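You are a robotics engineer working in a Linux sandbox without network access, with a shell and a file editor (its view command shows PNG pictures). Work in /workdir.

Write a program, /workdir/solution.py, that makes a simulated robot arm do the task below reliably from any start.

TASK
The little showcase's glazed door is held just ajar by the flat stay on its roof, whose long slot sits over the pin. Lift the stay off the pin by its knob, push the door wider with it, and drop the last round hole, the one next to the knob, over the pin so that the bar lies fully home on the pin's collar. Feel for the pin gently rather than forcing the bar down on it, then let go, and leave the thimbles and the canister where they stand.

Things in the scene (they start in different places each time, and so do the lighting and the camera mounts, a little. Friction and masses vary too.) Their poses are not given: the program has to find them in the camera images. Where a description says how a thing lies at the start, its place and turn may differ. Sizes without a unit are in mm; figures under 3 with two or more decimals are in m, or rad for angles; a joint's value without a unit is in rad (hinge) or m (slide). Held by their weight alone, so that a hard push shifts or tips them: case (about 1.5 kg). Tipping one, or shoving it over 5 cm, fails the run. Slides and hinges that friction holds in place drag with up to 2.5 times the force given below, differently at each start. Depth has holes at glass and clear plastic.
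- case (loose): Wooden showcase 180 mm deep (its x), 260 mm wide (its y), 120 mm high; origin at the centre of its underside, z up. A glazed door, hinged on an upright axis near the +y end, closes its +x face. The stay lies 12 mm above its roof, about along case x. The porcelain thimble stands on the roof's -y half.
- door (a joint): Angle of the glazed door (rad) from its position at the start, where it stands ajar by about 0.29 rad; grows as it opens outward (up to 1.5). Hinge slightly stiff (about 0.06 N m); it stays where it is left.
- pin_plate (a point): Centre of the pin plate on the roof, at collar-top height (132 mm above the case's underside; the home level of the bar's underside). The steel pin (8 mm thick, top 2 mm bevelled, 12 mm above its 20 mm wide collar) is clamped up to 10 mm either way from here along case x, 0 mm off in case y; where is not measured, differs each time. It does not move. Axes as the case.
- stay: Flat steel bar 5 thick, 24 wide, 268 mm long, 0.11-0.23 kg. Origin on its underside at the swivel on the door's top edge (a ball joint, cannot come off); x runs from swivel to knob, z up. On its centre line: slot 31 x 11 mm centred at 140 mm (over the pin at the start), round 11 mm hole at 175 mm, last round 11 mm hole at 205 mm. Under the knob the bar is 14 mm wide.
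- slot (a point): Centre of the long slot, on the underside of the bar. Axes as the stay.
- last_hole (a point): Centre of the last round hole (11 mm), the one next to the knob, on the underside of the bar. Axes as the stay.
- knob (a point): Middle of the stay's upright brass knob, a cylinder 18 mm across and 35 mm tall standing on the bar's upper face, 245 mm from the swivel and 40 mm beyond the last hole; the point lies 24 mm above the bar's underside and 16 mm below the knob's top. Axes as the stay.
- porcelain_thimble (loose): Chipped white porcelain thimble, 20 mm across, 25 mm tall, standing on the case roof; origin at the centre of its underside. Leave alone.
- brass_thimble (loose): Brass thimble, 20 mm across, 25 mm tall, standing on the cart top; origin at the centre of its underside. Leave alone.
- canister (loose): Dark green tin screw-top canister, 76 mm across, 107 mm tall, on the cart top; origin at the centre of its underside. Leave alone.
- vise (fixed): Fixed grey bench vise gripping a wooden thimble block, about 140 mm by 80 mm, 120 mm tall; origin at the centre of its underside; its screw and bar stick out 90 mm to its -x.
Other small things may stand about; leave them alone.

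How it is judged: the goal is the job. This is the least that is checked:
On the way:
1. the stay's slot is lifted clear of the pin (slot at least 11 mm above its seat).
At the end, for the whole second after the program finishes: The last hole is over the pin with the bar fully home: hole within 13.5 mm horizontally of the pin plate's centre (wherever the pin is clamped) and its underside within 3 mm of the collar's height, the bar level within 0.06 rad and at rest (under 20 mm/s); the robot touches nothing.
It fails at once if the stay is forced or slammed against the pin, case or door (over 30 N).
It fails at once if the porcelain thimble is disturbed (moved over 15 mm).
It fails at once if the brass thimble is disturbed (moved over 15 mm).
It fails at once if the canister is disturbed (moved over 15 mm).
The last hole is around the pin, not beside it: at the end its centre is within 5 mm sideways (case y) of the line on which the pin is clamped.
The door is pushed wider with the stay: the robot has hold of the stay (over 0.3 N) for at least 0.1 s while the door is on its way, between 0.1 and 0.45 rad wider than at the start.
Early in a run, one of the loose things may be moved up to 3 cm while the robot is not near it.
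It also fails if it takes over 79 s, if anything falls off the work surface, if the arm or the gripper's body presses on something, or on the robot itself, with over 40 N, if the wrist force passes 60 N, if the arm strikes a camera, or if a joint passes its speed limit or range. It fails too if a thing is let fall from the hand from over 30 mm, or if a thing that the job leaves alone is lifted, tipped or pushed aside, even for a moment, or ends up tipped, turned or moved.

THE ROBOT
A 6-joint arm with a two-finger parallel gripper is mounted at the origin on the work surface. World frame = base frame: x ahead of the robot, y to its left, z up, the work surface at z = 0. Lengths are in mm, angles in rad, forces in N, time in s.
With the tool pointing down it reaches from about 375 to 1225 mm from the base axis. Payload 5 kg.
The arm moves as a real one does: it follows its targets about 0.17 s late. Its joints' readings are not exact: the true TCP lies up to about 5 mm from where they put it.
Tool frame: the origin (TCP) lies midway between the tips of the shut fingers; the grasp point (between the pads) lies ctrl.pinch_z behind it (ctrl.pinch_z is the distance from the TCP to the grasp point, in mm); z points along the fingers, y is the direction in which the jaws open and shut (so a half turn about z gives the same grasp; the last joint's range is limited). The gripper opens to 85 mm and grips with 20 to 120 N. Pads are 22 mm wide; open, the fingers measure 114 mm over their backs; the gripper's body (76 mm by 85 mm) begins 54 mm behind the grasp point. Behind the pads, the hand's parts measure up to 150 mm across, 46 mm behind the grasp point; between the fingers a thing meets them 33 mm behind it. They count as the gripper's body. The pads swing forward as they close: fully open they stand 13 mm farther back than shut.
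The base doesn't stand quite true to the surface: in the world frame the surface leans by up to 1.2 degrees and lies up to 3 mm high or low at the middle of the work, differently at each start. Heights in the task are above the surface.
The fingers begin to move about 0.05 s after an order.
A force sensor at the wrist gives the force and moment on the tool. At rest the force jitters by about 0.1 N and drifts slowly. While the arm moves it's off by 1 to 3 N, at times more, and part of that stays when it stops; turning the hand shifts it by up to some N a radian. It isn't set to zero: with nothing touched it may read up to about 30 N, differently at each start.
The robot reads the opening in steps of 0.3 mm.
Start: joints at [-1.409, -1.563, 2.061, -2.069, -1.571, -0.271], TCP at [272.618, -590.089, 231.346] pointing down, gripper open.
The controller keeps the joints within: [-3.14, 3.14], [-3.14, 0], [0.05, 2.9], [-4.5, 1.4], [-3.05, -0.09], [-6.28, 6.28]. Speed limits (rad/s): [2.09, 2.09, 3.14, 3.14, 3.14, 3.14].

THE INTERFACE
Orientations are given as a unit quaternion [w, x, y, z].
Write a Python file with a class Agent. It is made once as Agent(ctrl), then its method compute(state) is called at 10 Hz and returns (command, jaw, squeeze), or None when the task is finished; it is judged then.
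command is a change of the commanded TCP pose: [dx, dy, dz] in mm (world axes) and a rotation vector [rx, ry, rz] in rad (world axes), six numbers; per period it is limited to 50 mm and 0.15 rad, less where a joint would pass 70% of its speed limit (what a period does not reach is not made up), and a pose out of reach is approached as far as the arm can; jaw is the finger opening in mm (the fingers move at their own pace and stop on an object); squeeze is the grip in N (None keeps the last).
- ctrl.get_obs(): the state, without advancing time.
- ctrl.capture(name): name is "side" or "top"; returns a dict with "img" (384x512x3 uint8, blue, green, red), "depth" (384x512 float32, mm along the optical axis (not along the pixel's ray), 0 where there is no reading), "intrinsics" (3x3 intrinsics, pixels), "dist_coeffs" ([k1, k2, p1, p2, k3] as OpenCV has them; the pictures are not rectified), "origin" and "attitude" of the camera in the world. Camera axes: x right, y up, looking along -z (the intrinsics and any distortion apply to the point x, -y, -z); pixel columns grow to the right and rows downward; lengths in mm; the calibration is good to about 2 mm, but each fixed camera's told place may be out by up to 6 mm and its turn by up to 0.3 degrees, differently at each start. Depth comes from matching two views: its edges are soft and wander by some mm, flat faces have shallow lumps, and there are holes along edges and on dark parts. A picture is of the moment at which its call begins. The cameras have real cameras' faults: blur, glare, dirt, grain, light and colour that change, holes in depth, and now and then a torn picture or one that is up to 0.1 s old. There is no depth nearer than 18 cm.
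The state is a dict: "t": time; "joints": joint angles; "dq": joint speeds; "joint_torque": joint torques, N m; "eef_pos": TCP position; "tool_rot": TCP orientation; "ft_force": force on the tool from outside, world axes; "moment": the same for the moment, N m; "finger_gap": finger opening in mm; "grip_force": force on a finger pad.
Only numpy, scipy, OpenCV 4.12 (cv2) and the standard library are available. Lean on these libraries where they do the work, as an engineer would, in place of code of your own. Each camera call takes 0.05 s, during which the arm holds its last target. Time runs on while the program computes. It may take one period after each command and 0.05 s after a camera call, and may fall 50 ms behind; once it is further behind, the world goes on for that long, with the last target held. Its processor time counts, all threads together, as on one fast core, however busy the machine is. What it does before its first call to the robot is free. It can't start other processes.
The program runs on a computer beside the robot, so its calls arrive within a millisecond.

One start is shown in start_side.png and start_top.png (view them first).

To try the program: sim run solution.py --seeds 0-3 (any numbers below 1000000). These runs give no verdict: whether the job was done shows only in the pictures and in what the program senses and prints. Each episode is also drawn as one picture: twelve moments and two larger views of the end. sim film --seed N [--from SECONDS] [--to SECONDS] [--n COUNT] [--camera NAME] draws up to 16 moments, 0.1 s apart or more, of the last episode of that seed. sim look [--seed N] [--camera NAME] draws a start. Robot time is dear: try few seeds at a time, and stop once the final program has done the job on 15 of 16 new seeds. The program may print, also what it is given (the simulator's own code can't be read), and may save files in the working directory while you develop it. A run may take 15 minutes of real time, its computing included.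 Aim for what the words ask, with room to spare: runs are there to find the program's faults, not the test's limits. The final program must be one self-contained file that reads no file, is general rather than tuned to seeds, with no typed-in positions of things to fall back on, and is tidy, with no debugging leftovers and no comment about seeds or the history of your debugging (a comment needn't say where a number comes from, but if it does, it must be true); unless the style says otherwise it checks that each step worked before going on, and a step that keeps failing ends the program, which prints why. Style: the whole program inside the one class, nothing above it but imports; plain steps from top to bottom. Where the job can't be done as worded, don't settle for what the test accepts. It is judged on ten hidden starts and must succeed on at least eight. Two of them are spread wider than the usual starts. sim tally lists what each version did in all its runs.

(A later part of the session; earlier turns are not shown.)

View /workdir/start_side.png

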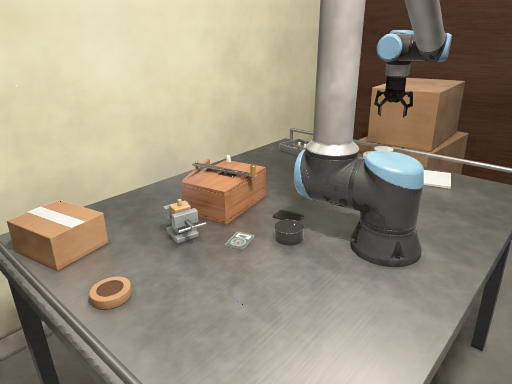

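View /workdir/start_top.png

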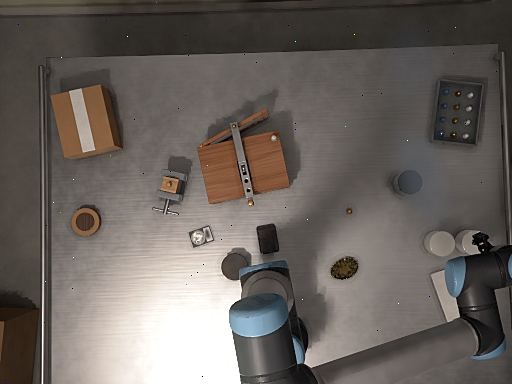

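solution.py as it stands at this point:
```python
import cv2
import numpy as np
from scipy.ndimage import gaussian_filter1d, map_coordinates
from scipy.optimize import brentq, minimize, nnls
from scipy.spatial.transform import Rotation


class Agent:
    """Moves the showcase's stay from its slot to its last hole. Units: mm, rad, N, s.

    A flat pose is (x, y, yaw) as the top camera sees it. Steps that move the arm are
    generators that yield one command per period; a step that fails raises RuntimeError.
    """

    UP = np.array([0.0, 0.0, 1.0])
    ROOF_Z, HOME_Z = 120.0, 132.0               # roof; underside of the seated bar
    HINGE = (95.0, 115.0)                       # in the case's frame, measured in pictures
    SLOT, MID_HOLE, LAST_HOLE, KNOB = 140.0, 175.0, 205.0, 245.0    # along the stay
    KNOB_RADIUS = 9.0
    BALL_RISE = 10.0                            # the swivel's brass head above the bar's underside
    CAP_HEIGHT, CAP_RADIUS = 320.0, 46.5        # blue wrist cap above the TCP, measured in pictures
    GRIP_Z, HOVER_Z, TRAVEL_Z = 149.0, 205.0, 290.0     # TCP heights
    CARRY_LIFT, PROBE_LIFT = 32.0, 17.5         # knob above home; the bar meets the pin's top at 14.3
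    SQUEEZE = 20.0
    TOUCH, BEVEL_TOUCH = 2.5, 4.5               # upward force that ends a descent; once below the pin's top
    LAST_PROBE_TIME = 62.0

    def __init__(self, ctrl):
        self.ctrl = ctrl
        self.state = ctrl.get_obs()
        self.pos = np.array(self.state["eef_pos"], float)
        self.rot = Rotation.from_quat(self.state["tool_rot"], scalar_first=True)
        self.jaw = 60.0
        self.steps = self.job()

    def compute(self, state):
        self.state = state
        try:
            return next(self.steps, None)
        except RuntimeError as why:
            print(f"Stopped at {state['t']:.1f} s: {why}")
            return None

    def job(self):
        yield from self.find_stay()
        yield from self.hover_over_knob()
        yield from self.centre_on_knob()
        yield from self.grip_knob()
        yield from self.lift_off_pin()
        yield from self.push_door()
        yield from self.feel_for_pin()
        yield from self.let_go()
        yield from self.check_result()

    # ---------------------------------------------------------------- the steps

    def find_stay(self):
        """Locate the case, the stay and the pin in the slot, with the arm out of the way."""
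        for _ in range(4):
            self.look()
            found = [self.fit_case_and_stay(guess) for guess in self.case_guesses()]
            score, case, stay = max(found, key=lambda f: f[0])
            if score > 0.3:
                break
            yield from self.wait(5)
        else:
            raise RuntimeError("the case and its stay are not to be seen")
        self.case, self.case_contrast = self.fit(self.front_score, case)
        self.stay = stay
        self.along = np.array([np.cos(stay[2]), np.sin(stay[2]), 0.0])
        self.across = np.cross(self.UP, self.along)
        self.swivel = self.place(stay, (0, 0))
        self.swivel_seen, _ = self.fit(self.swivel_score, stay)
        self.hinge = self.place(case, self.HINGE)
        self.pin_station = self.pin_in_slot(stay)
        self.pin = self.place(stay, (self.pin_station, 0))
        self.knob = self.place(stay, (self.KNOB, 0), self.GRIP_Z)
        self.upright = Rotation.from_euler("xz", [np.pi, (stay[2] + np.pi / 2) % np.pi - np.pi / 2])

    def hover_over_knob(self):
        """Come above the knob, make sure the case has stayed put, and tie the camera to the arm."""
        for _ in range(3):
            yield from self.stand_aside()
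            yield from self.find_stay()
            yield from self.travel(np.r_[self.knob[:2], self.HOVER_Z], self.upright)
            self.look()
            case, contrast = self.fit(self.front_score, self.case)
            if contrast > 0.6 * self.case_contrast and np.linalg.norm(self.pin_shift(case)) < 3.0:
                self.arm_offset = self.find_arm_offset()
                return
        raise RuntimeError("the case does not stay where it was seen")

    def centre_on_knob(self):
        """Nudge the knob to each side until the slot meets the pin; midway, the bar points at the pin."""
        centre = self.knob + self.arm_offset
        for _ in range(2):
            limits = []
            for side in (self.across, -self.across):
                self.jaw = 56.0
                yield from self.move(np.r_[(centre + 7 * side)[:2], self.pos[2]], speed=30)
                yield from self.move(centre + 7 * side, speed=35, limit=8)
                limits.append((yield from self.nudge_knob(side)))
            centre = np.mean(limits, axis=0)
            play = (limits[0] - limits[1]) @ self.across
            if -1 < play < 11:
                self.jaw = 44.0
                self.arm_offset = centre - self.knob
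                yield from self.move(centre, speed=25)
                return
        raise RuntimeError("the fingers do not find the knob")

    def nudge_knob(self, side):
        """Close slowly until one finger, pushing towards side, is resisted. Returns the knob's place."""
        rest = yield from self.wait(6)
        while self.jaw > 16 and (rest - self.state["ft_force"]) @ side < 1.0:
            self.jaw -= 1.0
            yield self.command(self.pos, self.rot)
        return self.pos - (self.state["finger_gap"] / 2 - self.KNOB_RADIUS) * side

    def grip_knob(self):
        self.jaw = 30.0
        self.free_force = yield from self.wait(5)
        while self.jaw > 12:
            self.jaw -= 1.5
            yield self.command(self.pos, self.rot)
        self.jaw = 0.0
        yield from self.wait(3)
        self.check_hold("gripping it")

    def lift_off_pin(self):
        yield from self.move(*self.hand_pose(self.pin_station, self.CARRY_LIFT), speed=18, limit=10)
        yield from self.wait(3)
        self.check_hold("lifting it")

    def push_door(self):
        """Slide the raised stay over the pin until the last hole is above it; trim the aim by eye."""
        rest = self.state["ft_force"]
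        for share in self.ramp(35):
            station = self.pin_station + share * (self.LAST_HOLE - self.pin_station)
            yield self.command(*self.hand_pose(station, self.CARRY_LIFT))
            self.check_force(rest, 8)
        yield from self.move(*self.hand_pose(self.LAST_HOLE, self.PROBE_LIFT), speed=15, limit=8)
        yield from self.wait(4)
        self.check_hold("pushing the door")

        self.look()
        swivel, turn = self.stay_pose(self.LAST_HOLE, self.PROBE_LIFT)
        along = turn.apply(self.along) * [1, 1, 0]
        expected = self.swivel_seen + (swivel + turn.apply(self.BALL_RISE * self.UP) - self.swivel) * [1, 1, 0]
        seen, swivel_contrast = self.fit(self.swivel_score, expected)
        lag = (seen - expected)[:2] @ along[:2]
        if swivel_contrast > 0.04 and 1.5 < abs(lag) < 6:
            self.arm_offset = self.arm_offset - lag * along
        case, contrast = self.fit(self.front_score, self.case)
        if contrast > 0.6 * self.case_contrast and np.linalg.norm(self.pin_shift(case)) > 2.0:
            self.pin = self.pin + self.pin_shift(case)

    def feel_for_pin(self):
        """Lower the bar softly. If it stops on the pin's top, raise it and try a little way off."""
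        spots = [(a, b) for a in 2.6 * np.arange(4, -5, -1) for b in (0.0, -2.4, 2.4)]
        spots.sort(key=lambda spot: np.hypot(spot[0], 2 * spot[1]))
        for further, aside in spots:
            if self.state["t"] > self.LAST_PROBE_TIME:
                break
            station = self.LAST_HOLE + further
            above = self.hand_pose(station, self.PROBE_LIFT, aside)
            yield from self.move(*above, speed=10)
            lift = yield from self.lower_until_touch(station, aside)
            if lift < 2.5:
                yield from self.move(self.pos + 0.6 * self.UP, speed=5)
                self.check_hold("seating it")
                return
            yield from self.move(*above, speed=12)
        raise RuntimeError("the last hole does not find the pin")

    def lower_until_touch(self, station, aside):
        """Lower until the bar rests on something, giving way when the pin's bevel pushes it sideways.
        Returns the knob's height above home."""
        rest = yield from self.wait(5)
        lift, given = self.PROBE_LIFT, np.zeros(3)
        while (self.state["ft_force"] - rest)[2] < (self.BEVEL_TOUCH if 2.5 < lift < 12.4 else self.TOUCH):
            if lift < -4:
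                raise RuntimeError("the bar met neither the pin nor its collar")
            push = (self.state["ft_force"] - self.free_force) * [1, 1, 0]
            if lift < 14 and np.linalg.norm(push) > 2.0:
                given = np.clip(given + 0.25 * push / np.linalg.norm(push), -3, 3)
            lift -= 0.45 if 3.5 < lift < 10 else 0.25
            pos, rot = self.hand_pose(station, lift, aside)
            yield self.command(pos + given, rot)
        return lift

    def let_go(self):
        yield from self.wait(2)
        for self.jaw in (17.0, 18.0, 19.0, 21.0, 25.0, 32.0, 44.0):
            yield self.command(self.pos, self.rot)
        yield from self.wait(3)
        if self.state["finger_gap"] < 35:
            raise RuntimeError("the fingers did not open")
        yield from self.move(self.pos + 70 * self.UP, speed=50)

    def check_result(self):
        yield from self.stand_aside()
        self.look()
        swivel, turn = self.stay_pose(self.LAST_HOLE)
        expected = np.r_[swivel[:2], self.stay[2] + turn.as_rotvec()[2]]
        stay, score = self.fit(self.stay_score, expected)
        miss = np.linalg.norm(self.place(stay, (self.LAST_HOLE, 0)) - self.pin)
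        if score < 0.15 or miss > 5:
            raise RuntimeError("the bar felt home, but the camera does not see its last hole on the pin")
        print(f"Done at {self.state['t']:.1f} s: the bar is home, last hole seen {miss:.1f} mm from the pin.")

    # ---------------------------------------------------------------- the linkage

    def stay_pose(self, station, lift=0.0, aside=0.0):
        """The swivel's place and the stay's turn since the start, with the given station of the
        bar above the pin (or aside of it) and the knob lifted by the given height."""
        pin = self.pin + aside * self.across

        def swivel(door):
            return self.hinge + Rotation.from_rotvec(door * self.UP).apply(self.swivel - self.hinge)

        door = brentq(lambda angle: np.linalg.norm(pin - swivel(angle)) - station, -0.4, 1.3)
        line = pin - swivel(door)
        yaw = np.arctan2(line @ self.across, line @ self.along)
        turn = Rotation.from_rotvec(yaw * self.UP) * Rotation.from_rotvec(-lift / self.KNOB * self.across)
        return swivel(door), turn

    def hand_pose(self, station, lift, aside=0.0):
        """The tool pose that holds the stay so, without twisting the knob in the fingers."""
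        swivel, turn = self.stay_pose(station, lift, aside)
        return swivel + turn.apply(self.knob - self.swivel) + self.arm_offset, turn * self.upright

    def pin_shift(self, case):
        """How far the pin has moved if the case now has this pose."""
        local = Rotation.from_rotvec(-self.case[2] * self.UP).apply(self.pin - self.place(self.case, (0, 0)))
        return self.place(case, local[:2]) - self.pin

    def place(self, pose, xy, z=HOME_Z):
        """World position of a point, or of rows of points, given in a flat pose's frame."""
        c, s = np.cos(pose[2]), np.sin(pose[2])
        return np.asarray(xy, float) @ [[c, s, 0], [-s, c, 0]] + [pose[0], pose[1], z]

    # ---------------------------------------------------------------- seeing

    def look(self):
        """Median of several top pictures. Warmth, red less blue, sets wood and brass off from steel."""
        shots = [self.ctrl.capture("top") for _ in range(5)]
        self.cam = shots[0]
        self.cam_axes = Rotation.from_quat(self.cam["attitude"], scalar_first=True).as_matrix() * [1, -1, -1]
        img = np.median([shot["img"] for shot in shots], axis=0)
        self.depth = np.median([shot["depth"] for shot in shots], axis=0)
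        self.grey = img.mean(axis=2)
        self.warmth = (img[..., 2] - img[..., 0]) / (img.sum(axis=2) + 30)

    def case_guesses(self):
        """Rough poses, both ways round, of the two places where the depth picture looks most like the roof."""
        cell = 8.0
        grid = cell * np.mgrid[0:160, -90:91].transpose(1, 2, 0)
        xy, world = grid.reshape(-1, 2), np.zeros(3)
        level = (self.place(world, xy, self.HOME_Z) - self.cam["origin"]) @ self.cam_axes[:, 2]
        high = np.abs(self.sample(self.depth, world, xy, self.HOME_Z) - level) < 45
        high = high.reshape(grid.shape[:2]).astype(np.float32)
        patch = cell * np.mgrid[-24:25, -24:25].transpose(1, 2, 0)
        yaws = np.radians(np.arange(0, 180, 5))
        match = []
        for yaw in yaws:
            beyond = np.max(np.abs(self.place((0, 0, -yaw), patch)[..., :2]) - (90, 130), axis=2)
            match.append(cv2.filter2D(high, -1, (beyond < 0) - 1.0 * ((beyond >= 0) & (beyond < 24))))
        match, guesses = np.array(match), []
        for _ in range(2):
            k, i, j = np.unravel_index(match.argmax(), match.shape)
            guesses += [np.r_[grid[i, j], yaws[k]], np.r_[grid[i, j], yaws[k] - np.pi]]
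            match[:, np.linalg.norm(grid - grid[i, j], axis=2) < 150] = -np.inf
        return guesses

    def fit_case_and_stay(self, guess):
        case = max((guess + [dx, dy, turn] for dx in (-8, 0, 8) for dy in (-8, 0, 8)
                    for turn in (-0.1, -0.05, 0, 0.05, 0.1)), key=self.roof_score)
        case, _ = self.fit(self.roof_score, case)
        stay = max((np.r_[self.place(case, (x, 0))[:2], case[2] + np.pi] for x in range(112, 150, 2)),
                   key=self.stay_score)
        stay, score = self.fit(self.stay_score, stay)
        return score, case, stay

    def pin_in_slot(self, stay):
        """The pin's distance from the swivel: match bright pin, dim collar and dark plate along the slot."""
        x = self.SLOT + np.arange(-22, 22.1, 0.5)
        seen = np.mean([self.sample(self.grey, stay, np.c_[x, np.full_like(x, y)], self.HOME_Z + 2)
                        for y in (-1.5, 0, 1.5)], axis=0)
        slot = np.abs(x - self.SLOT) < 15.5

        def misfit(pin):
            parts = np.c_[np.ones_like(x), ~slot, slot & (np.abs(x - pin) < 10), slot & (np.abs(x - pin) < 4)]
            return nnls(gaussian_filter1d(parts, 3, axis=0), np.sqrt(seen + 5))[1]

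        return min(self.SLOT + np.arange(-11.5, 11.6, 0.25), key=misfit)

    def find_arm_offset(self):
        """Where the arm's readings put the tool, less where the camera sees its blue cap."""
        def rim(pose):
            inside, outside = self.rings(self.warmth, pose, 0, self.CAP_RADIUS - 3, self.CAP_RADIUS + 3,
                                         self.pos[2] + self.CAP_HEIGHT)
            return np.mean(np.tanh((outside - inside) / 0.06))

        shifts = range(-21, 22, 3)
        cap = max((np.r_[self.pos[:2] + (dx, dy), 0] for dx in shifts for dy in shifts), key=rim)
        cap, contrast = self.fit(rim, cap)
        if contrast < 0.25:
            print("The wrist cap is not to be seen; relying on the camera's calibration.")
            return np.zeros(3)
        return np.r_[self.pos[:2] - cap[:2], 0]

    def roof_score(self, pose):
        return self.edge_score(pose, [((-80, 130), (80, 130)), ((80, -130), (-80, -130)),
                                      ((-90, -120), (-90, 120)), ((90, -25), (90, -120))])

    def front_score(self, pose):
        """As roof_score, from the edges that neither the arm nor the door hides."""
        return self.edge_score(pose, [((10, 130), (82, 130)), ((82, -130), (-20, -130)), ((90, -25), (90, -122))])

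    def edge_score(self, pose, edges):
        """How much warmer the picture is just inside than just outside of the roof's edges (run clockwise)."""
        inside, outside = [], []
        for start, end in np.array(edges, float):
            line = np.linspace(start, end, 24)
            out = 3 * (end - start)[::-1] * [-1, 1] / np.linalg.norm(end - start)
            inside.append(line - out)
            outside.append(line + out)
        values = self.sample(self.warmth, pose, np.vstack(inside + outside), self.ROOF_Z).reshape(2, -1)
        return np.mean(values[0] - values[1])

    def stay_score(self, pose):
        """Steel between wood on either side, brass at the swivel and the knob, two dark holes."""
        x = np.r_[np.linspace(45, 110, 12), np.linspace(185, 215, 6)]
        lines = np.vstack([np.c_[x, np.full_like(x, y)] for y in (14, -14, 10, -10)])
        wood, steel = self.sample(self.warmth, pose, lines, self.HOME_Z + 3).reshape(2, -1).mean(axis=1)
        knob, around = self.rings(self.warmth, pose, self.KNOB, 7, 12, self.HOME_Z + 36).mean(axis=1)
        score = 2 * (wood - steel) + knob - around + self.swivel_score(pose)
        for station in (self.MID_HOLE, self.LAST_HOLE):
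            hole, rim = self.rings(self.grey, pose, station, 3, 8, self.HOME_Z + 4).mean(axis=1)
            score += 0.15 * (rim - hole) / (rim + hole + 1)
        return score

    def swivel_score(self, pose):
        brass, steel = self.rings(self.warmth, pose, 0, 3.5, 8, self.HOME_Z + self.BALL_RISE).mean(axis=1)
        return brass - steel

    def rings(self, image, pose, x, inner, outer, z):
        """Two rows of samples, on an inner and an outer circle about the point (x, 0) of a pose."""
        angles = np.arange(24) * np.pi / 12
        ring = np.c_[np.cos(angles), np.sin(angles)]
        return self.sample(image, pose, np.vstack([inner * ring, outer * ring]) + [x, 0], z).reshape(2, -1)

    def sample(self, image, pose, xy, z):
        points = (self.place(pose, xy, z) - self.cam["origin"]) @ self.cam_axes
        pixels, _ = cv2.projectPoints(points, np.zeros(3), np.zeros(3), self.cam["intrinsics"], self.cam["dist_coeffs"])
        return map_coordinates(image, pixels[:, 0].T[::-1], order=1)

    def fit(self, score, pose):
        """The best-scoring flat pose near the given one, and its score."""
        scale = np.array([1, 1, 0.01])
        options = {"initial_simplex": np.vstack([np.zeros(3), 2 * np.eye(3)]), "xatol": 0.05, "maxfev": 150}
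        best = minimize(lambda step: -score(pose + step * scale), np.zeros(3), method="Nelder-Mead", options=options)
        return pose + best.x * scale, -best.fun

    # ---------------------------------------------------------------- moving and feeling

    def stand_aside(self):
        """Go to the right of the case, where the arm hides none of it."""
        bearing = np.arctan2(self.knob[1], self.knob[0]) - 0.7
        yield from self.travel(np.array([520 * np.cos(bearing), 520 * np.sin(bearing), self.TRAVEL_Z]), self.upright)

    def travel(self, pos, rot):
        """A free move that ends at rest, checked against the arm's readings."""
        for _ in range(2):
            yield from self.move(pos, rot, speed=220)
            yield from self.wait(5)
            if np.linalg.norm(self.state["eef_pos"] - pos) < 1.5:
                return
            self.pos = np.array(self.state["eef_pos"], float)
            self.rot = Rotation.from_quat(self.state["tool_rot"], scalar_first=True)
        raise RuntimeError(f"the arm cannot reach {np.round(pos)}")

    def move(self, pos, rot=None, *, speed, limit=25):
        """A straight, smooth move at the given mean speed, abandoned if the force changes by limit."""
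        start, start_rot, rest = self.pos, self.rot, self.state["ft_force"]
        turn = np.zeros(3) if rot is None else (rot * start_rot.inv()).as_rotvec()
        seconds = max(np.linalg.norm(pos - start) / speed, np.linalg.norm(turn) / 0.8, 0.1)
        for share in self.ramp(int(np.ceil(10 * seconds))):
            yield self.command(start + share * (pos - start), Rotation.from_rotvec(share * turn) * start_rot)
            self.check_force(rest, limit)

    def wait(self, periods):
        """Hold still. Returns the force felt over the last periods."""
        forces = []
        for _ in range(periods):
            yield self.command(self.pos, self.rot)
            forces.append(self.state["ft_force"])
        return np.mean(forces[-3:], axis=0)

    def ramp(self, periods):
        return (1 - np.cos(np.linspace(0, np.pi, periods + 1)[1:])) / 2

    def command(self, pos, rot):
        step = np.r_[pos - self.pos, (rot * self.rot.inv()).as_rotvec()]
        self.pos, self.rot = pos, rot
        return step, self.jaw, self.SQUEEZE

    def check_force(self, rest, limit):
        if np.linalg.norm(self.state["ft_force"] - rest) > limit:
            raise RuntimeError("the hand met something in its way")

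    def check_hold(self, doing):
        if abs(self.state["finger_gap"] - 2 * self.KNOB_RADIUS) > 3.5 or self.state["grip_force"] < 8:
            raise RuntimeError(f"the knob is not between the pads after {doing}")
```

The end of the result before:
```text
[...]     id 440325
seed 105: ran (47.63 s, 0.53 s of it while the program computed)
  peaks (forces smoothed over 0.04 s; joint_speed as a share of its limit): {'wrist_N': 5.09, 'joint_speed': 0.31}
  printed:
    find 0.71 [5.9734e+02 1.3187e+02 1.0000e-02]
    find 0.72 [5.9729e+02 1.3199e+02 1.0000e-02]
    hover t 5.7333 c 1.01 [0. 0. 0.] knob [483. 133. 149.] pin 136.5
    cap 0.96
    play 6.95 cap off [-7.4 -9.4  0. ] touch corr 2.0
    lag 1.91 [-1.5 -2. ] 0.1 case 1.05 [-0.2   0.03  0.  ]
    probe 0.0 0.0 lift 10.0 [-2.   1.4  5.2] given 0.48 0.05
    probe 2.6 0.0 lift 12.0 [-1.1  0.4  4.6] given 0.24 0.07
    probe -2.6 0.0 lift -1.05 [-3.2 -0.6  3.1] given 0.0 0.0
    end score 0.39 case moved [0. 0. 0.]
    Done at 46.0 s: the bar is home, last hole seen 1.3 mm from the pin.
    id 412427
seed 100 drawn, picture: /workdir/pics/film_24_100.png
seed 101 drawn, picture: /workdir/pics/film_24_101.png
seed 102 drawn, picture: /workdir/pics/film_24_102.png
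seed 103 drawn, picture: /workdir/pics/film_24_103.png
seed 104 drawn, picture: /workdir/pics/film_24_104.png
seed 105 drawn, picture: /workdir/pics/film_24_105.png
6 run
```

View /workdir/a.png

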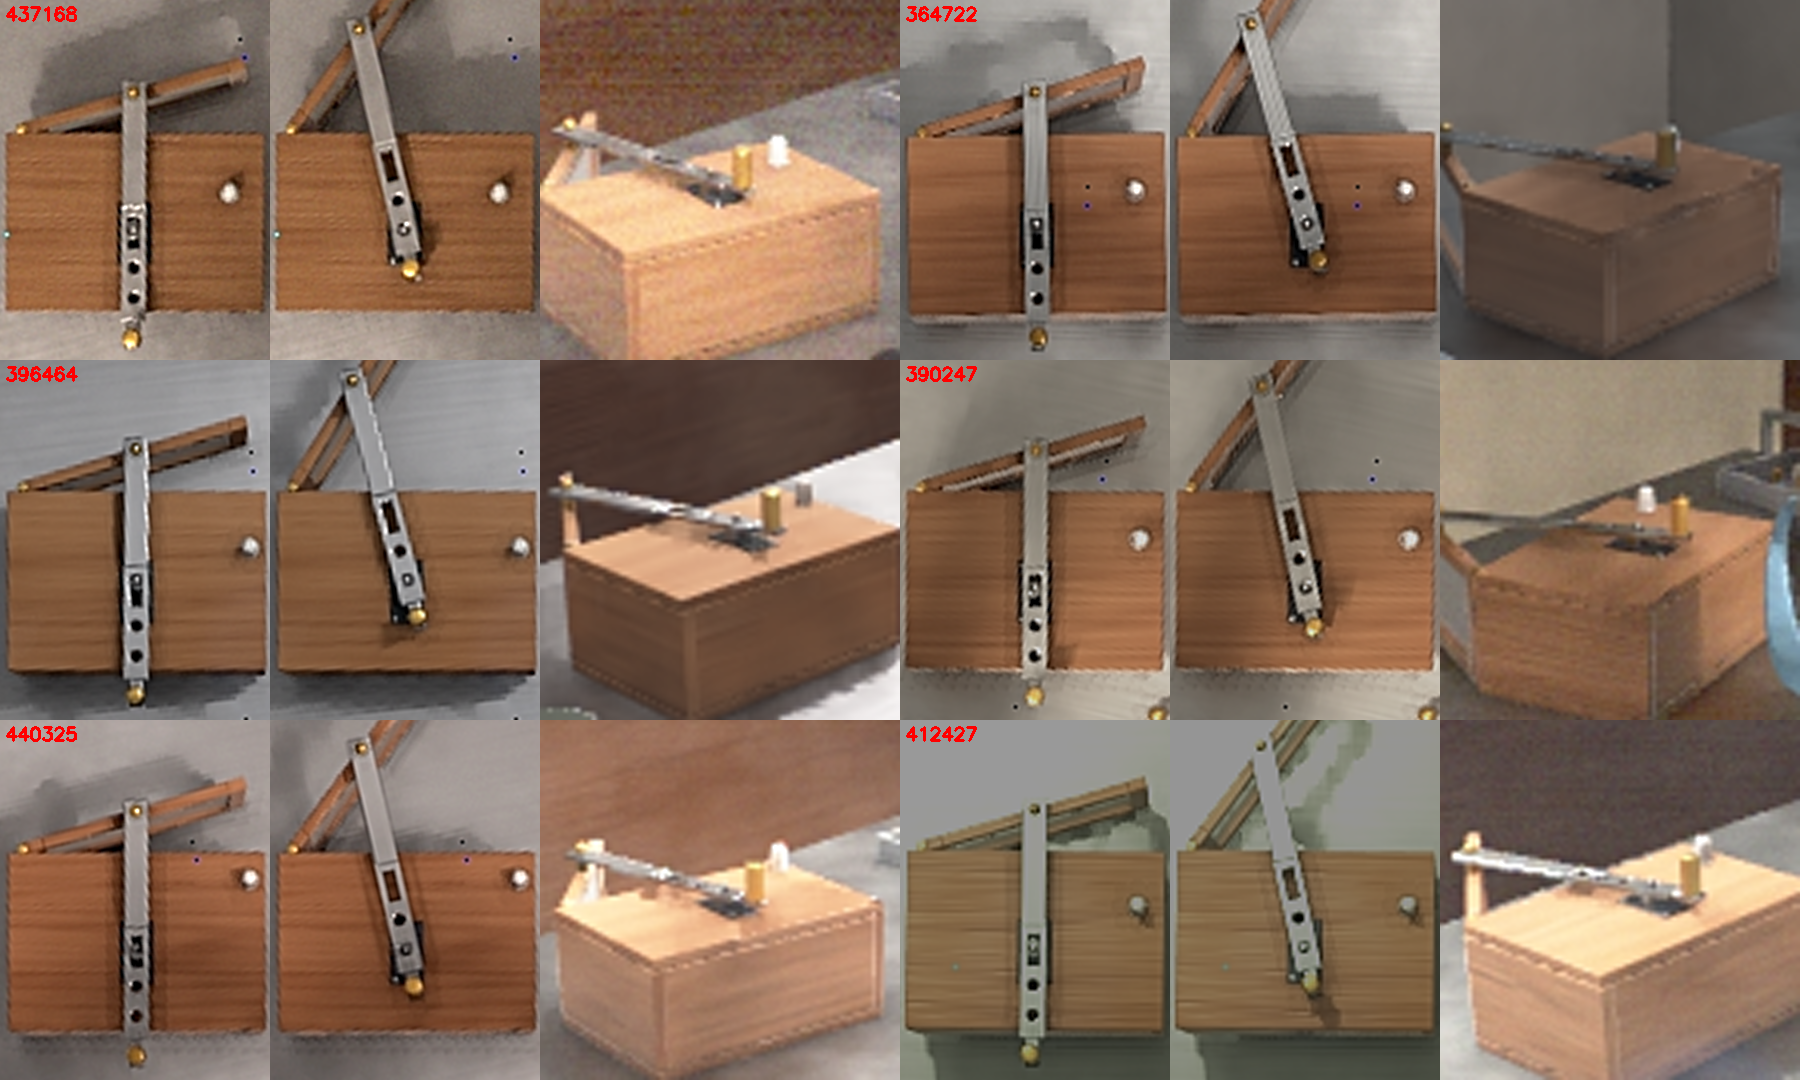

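```bash
cd /workdir; python3 - <<'E'
s=open('solution.py').read()
def rep(a,b):
    global s
    assert s.count(a)==1,a
    s=s.replace(a,b)
rep('''        yield from self.push_door()
''','''        yield from self.push_door()
        self.trim_aim()
''')
rep("until the last hole is above it; trim the aim by eye.","until the last hole is above it.")
rep('''        self.check_hold("pushing the door")

        self.look()
''','''        self.check_hold("pushing the door")

    def trim_aim(self):
        """Correct for a door that is not quite where the hand should have put it, or a case that has slid."""
        self.look()
''')
rep('''        if swivel_contrast > 0.04 and 1.5 < abs(lag) < 6:
            self.arm_offset = self.arm_offset - lag * along
''','''        if swivel_contrast > 0.04 and abs(lag) < 6:
            self.arm_offset = self.arm_offset - 0.5 * lag * along       # picture and arm are trusted alike
''')
rep("np.linalg.norm(self.pin_shift(case)) > 2.0","np.linalg.norm(self.pin_shift(case)) > self.CASE_MOVED")
rep("np.linalg.norm(self.pin_shift(case)) < 3.0","np.linalg.norm(self.pin_shift(case)) < self.CASE_MOVED")
rep("    SQUEEZE = 20.0\n","    CASE_MOVED = 3.0                            # a smaller shift in the pictures may be only shadow\n    SQUEEZE = 20.0\n")
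rep('''        centre = self.knob + self.arm_offset
        for _ in range(2):
            limits = []
            for side in (self.across, -self.across):
                self.jaw = 56.0
''','''        for attempt in range(2):
            if attempt:
                yield from self.move(np.r_[self.pos[:2], self.HOVER_Z], speed=50)
                yield from self.hover_over_knob()
            centre, limits = self.knob + self.arm_offset, []
            for side in (self.across, -self.across):
                self.jaw = 60.0
''')
rep('''            if -1 < play < 11:
                self.jaw = 44.0
''','''            self.jaw = 44.0
            if -1 < play < 11:
''')
rep('''        for self.jaw in (17.0, 18.0, 19.0, 21.0, 25.0, 32.0, 44.0):
''','''        for gap in (17.0, 18.0, 19.0, 21.0, 25.0, 32.0, 44.0):
            self.jaw = gap
''')
open('solution.py','w').write(s)
m=open('mkdev.py').read()
m=m.replace("< 3.0:","< self.CASE_MOVED:").replace("> 2.0","> self.CASE_MOVED")
open('mkdev.py','w').write(m)
E
python3 mkdev.py; cp dev.py inj.py; cat >> inj.py <<'E'
    nf=0; no=0
    def fit_case_and_stay(s,g):
        sc,c,st=super().fit_case_and_stay(g); s.nf+=1
        if 4<s.nf<=8: c=c+[6,-18,0]; st=st+[6,-18,0]
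        return sc,c,st
    def find_stay(s):
        yield from super().find_stay()
        if s.nf==8: s.case_contrast=0.12
    def find_arm_offset(s):
        s.no+=1
        return super().find_arm_offset()+(32*s.along if s.no==1 else 0)
E
sim run inj.py --seeds 100
```

```text
seed 100: ran (63.73 s, 1.02 s of it while the program computed)
  peaks (forces smoothed over 0.04 s; joint_speed as a share of its limit): {'wrist_N': 7.56, 'joint_speed': 0.32}
  printed:
    find 1.06 [ 5.4839e+02  3.3820e+01 -2.7000e-01]
    find 1.05 [ 5.5436e+02  1.6140e+01 -2.8000e-01]
    hover t 5.325 c 0.07 [1.53 0.52 0.  ] knob [441.  49. 149.] pin 129.5
    find 1.02 [ 5.4847e+02  3.4050e+01 -2.7000e-01]
    hover t 10.375 c 1.11 [-0.82  1.13  0.  ] knob [435.  67. 149.] pin 137.25
    cap 0.98
    play 16.06 cap off [-24.3  17.8   0. ] touch corr -0.0
    find 1.05 [ 5.4838e+02  3.4080e+01 -2.8000e-01]
    hover t 29.825 c 1.11 [-0.09  1.65  0.  ] knob [435.  67. 149.] pin 137.25
    cap 0.97
    play 6.95 cap off [6.6 9.1 0. ] touch corr -1.5
    lag 1.52 [-1.5  1.3] 0.18 case 1.1 [-2.19  0.56  0.  ]
    probe 0.0 0.0 lift -1.3 [-1.6  0.2  5.9] given 0.49 0.08
    end score 0.49 case moved [-0.2  0.2  0. ]
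    Done at 62.1 s: the bar is home, last hole seen 1.5 mm from the pin.
    id 437168
seed 100 drawn, picture: /workdir/pics/film_25_100.png
1 run
```

```bash
cd /workdir; cat > crop.py <<'E'
import cv2,sys,numpy as np
T=[]
for f in sys.argv[1:]:
    im=cv2.imread(f); a=im[675+90:675+270,200:400]; b=im[675+160:675+300,600+190:600+346]
    t=np.hstack([cv2.resize(a,(460,414),interpolation=cv2.INTER_CUBIC),cv2.resize(b,(460,414),interpolation=cv2.INTER_CUBIC)])
    cv2.putText(t,f.split('_')[-1],(5,20),0,.6,(0,0,255),2); T.append(t)
cv2.imwrite('a.png',np.vstack([np.hstack(T[i:i+2]) for i in range(0,len(T),2)]))
E
sim run solution.py --seeds 2000-2007 | tee out.txt | grep -v -e drawn -e printed; python3 crop.py $(awk '/drawn/{print $NF}' out.txt)
```

View /workdir/a.png

```text
seed 2000: ran (39.03 s, 0.57 s of it while the program computed)
  peaks (forces smoothed over 0.04 s; joint_speed as a share of its limit): {'wrist_N': 6.06, 'joint_speed': 0.32}
    Done at 37.5 s: the bar is home, last hole seen 0.9 mm from the pin.
seed 2001: ran (39.55 s, 0.6 s of it while the program computed)
  peaks (forces smoothed over 0.04 s; joint_speed as a share of its limit): {'wrist_N': 4.31, 'joint_speed': 0.32}
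    Done at 38.0 s: the bar is home, last hole seen 1.0 mm from the pin.
seed 2002: ran (39.53 s, 0.58 s of it while the program computed)
  peaks (forces smoothed over 0.04 s; joint_speed as a share of its limit): {'wrist_N': 5.75, 'joint_speed': 0.31}
    Done at 38.0 s: the bar is home, last hole seen 1.2 mm from the pin.
seed 2003: ran (39.41 s, 0.56 s of it while the program computed)
  peaks (forces smoothed over 0.04 s; joint_speed as a share of its limit): {'wrist_N': 6.53, 'joint_speed': 0.34}
    Done at 37.9 s: the bar is home, last hole seen 2.1 mm from the pin.
seed 2004: ran (39.1 s, 0.55 s of it while the program computed)
  peaks (forces smoothed over 0.04 s; joint_speed as a share of its limit): {'wrist_N': 4.03, 'joint_speed': 0.32}
    Done at 37.5 s: the bar is home, last hole seen 0.6 mm from the pin.
seed 2005: ran (38.99 s, 0.54 s of it while the program computed)
  peaks (forces smoothed over 0.04 s; joint_speed as a share of its limit): {'wrist_N': 6.8, 'joint_speed': 0.35}
    Done at 37.4 s: the bar is home, last hole seen 1.2 mm from the pin.
seed 2006: ran (39.0 s, 0.55 s of it while the program computed)
  peaks (forces smoothed over 0.04 s; joint_speed as a share of its limit): {'wrist_N': 4.37, 'joint_speed': 0.31}
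    Done at 37.5 s: the bar is home, last hole seen 1.0 mm from the pin.
seed 2007: ran (38.89 s, 0.54 s of it while the program computed)
  peaks (forces smoothed over 0.04 s; joint_speed as a share of its limit): {'wrist_N': 5.61, 'joint_speed': 0.32}
    Done at 37.3 s: the bar is home, last hole seen 0.8 mm from the pin.
8 run
```

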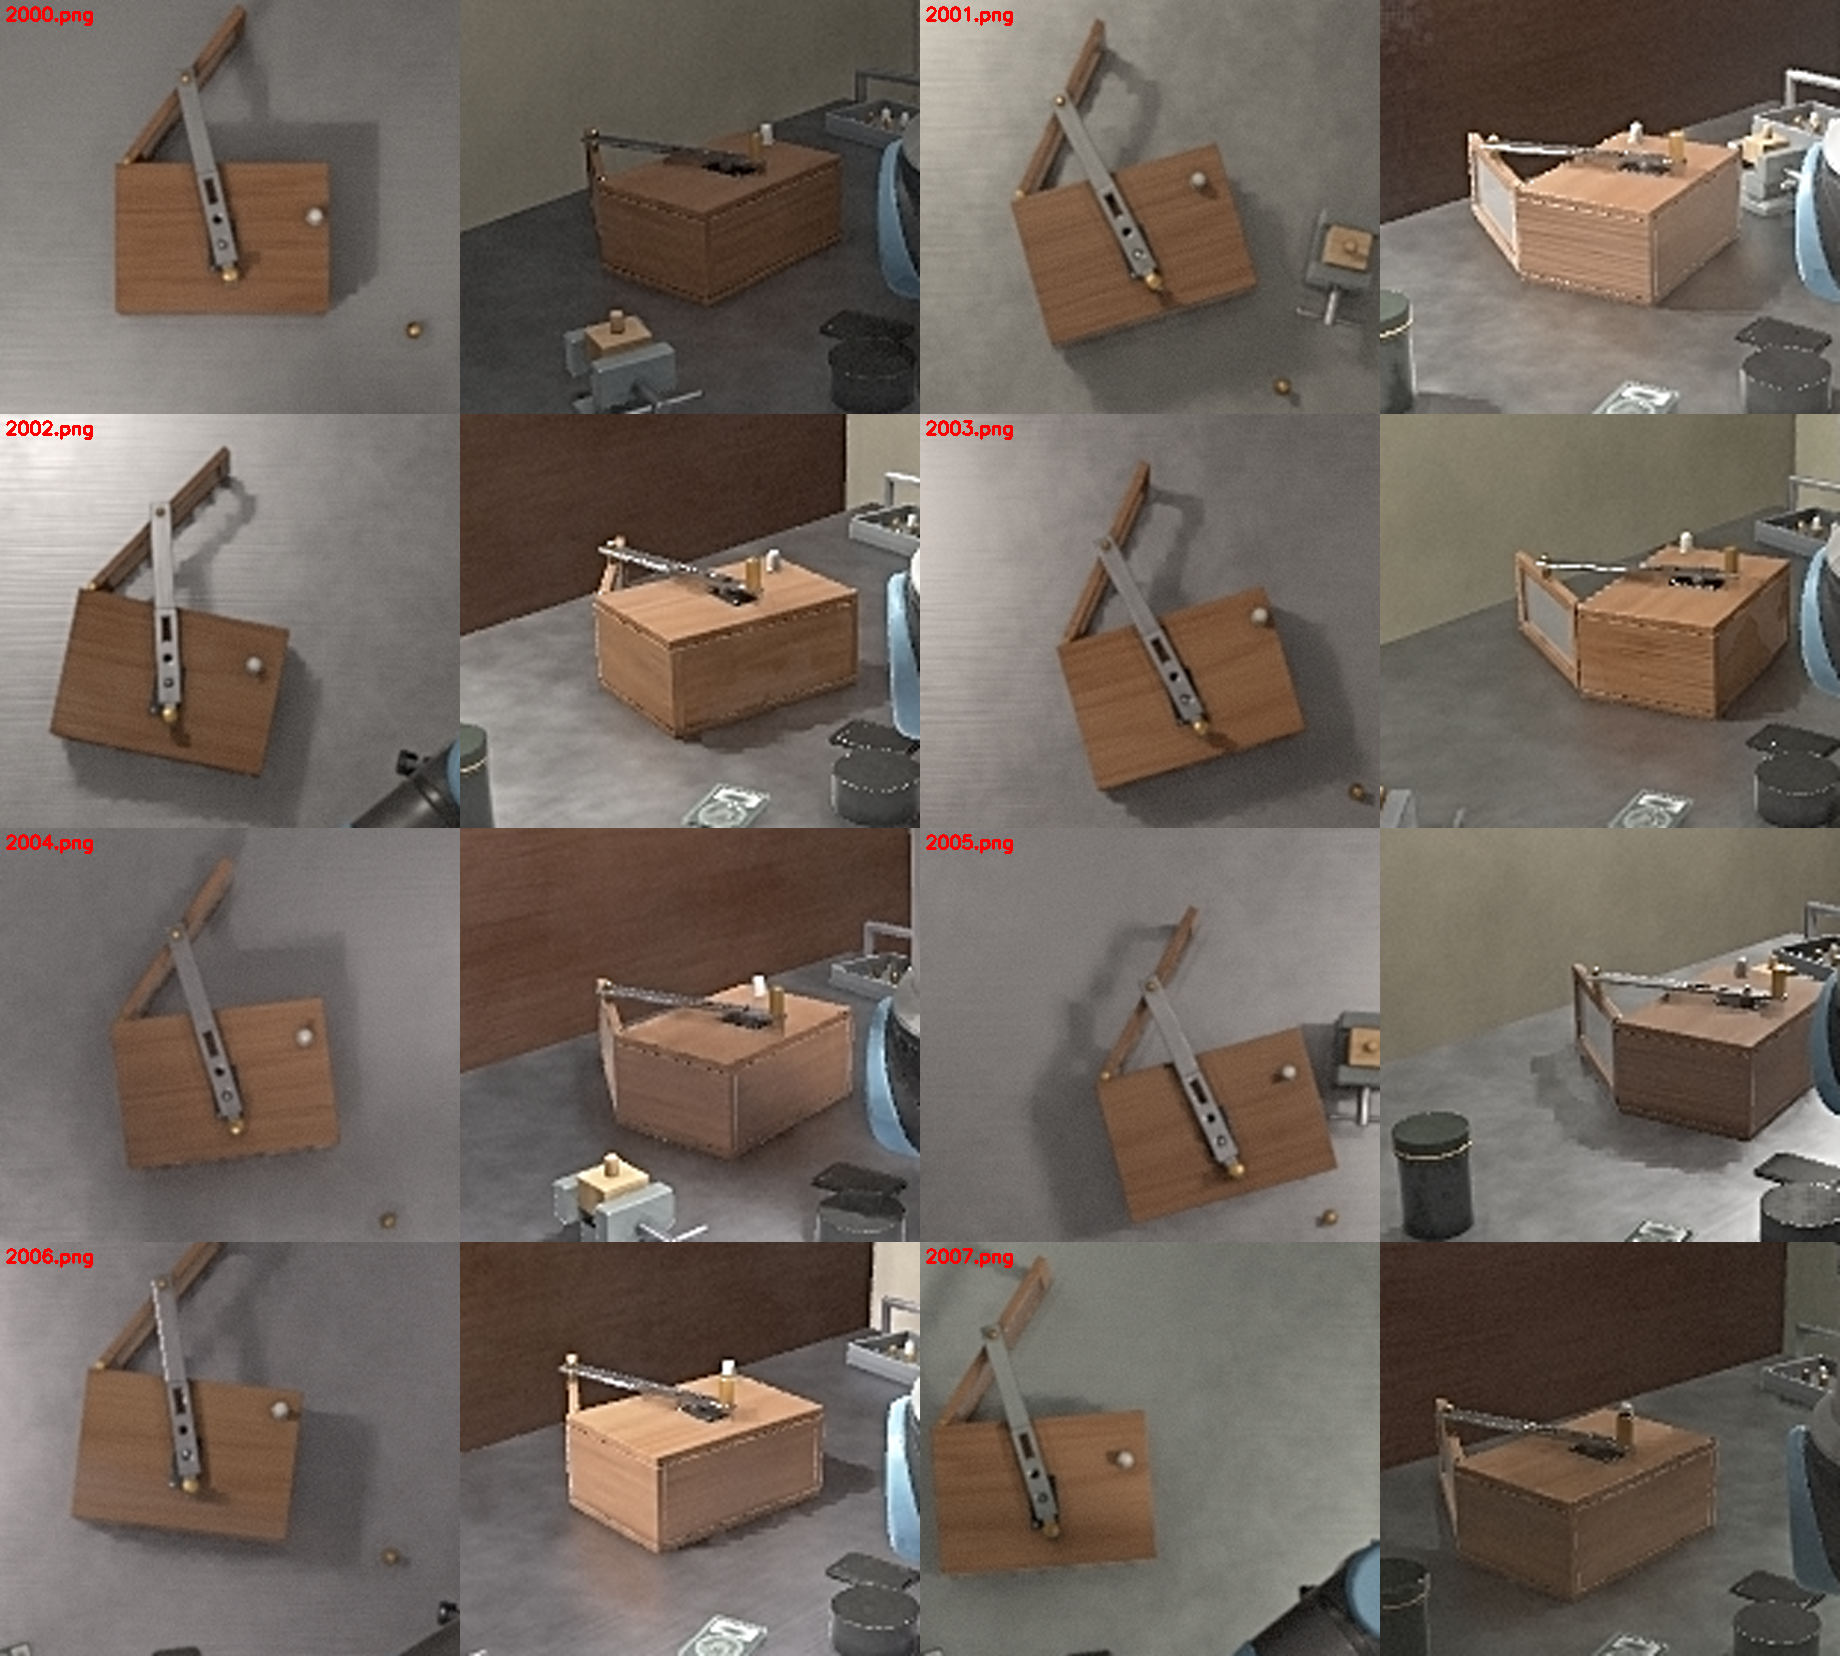

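```bash
cd /workdir; sim run solution.py --seeds 2008-2015 | tee out.txt | grep -v -e drawn -e printed; python3 crop.py $(awk '/drawn/{print $NF}' out.txt); sim tally; grep -n "seed\|pickle\|open(" solution.py; head -8 solution.py
```

View /workdir/a.png

```text
seed 2008: ran (39.71 s, 0.56 s of it while the program computed)
  peaks (forces smoothed over 0.04 s; joint_speed as a share of its limit): {'wrist_N': 7.28, 'joint_speed': 0.32}
    Done at 38.2 s: the bar is home, last hole seen 1.7 mm from the pin.
seed 2009: ran (40.09 s, 0.54 s of it while the program computed)
  peaks (forces smoothed over 0.04 s; joint_speed as a share of its limit): {'wrist_N': 3.47, 'joint_speed': 0.32}
    Done at 38.5 s: the bar is home, last hole seen 0.3 mm from the pin.
seed 2010: ran (38.78 s, 0.53 s of it while the program computed)
  peaks (forces smoothed over 0.04 s; joint_speed as a share of its limit): {'wrist_N': 4.82, 'joint_speed': 0.32}
    Done at 37.2 s: the bar is home, last hole seen 1.4 mm from the pin.
seed 2011: ran (38.4 s, 0.55 s of it while the program computed)
  peaks (forces smoothed over 0.04 s; joint_speed as a share of its limit): {'wrist_N': 3.88, 'joint_speed': 0.32}
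    Done at 36.9 s: the bar is home, last hole seen 0.4 mm from the pin.
seed 2012: ran (38.72 s, 0.57 s of it while the program computed)
  peaks (forces smoothed over 0.04 s; joint_speed as a share of its limit): {'wrist_N': 7.67, 'joint_speed': 0.36}
    Done at 37.2 s: the bar is home, last hole seen 0.3 mm from the pin.
seed 2013: ran (39.83 s, 0.57 s of it while the program computed)
  peaks (forces smoothed over 0.04 s; joint_speed as a share of its limit): {'wrist_N': 5.48, 'joint_speed': 0.38}
    Done at 38.3 s: the bar is home, last hole seen 1.8 mm from the pin.
seed 2014: ran (39.1 s, 0.55 s of it while the program computed)
  peaks (forces smoothed over 0.04 s; joint_speed as a share of its limit): {'wrist_N': 8.07, 'joint_speed': 0.32}
    Done at 37.5 s: the bar is home, last hole seen 0.3 mm from the pin.
seed 2015: ran (39.73 s, 0.57 s of it while the program computed)
  peaks (forces smoothed over 0.04 s; joint_speed as a share of its limit): {'wrist_N': 4.71, 'joint_speed': 0.33}
    Done at 38.2 s: the bar is home, last hole seen 2.1 mm from the pin.
8 run
version 1, grab.py: 6 runs, on seeds 0-5; peak wrist force 0 N, highest fall 0 mm, largest shift of a thing to be left alone 0 mm
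version 2, e1.py: 2 runs, on seeds 0-1; peak wrist force 10 N, highest fall 0 mm, largest shift of a thing to be left alone 4 mm
version 3, e2.py: 2 runs, on seeds 1-2; peak wrist force 11 N, highest fall 0 mm, largest shift of a thing to be left alone 8 mm
version 4, dev.py: 4 runs, on seeds 0-3; peak wrist force 8 N, highest fall 0 mm, largest shift of a thing to be left alone 0 mm
version 5, dev.py: 4 runs, on seeds 1,3-5; peak wrist force 10 N, highest fall 0 mm, largest shift of a thing to be left alone 0 mm
version 6, dev.py: 6 runs, on seeds 100-105; peak wrist force 6 N, highest fall 0 mm, largest shift of a thing to be left alone 0 mm
version 7, inj.py: 1 runs, on seeds 100; peak wrist force 8 N, highest fall 0 mm, largest shift of a thing to be left alone 0 mm
version 8, solution.py as it stands: 16 runs, on seeds 2000-2015; peak wrist force 8 N, highest fall 0 mm, largest shift of a thing to be left alone 0 mm
import cv2
import numpy as np
from scipy.ndimage import gaussian_filter1d, map_coordinates
from scipy.optimize import brentq, minimize, nnls
from scipy.spatial.transform import Rotation


class Agent:
```

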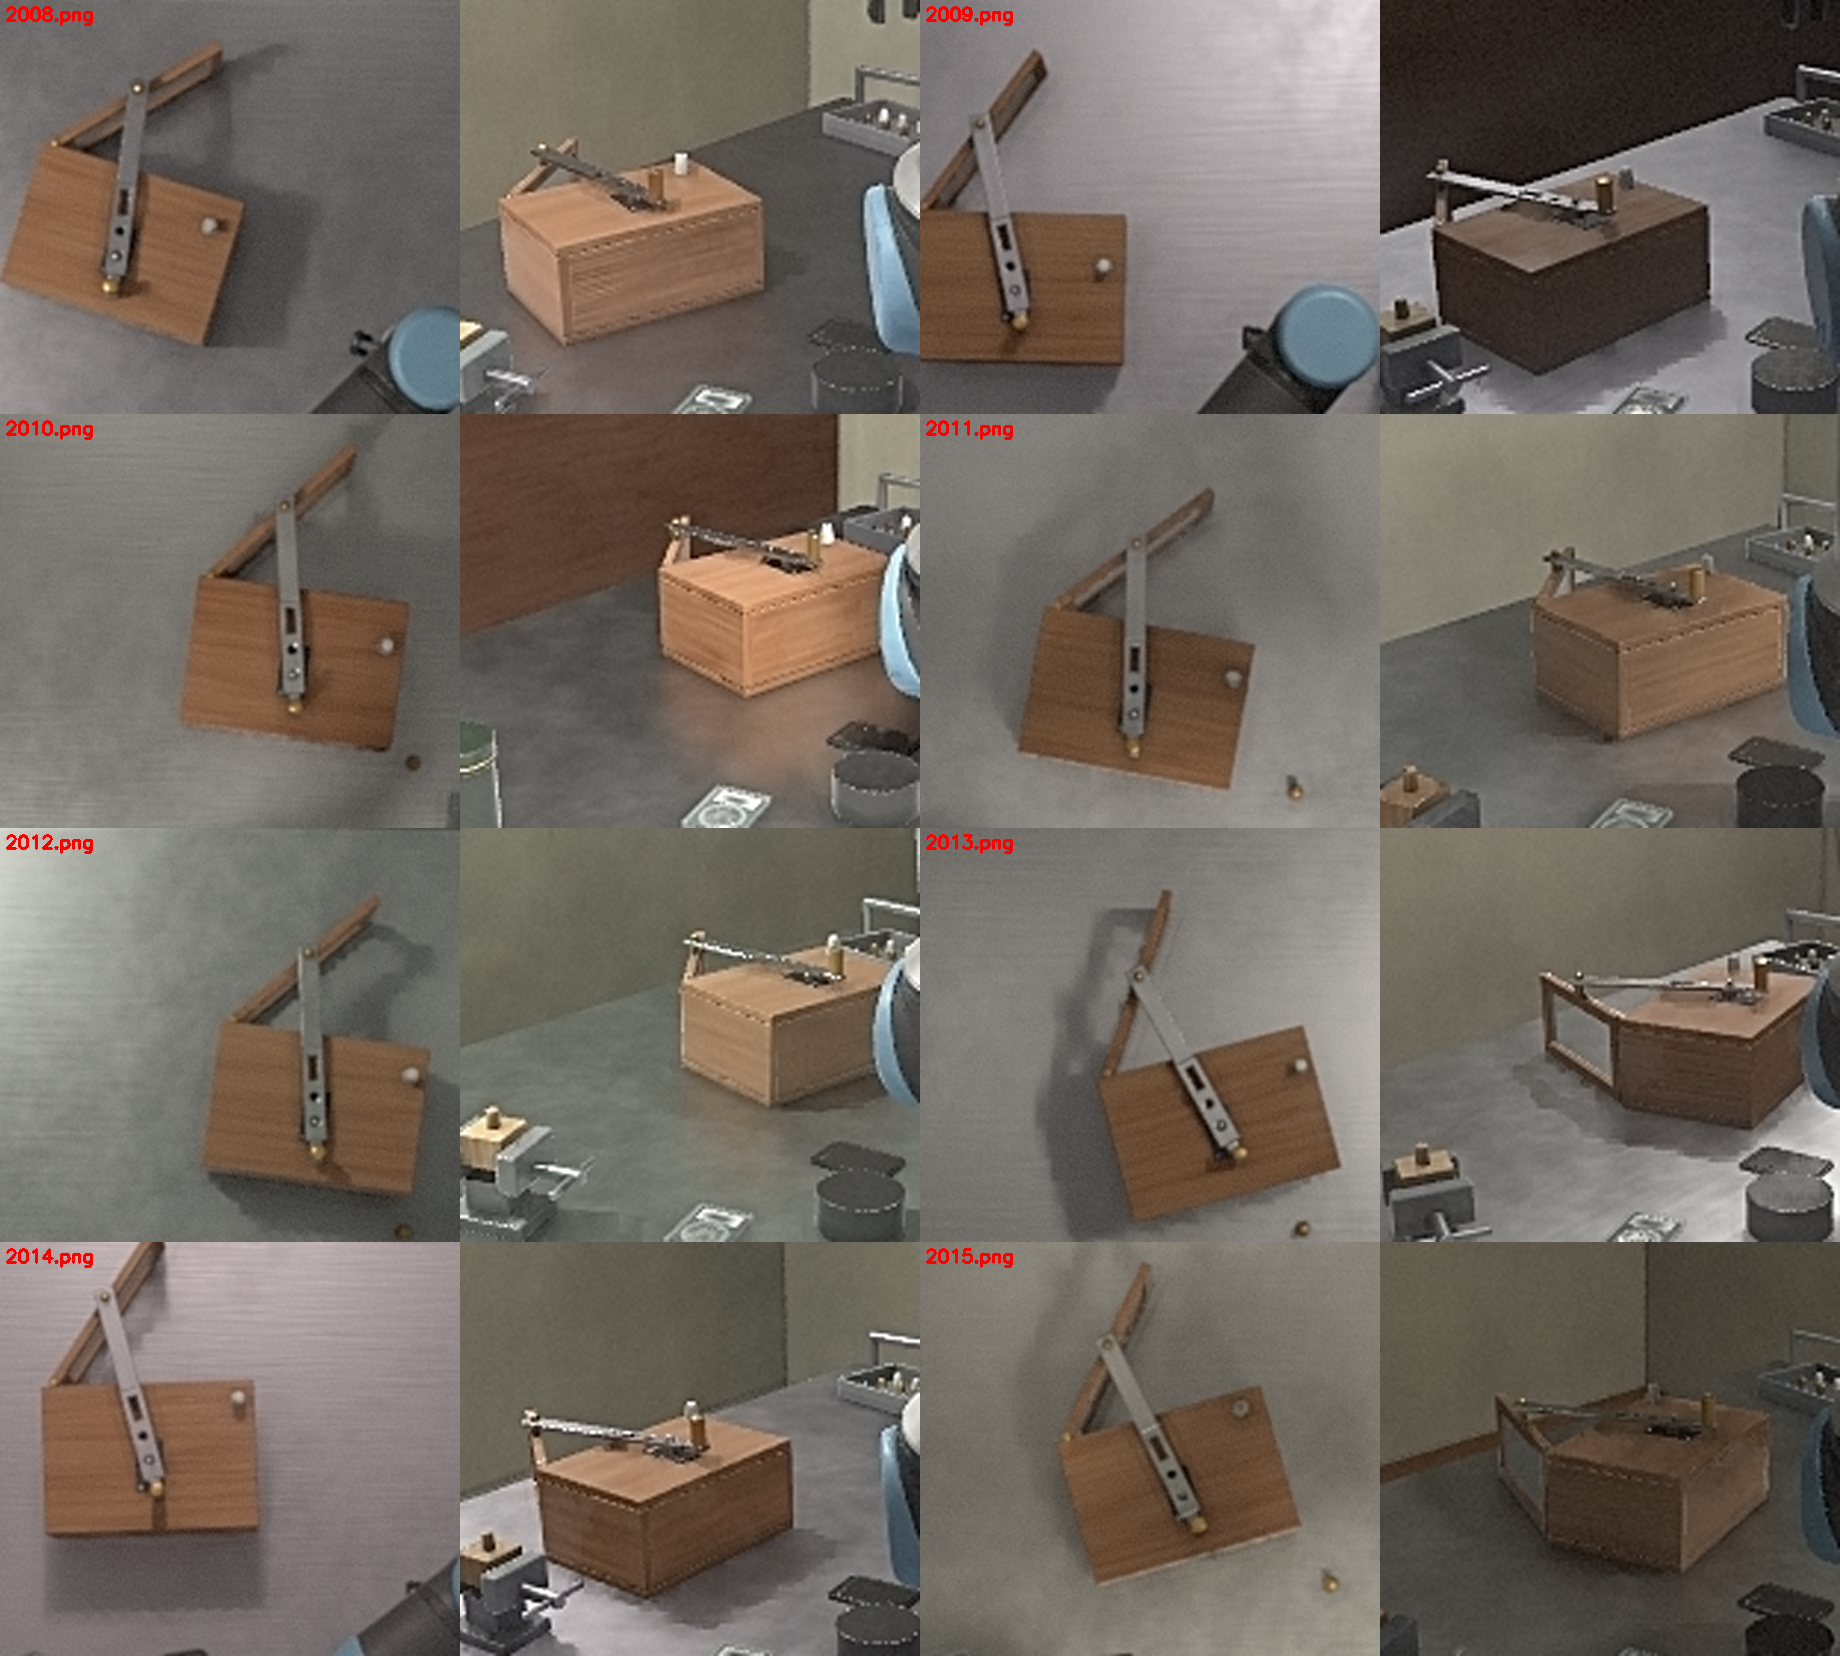

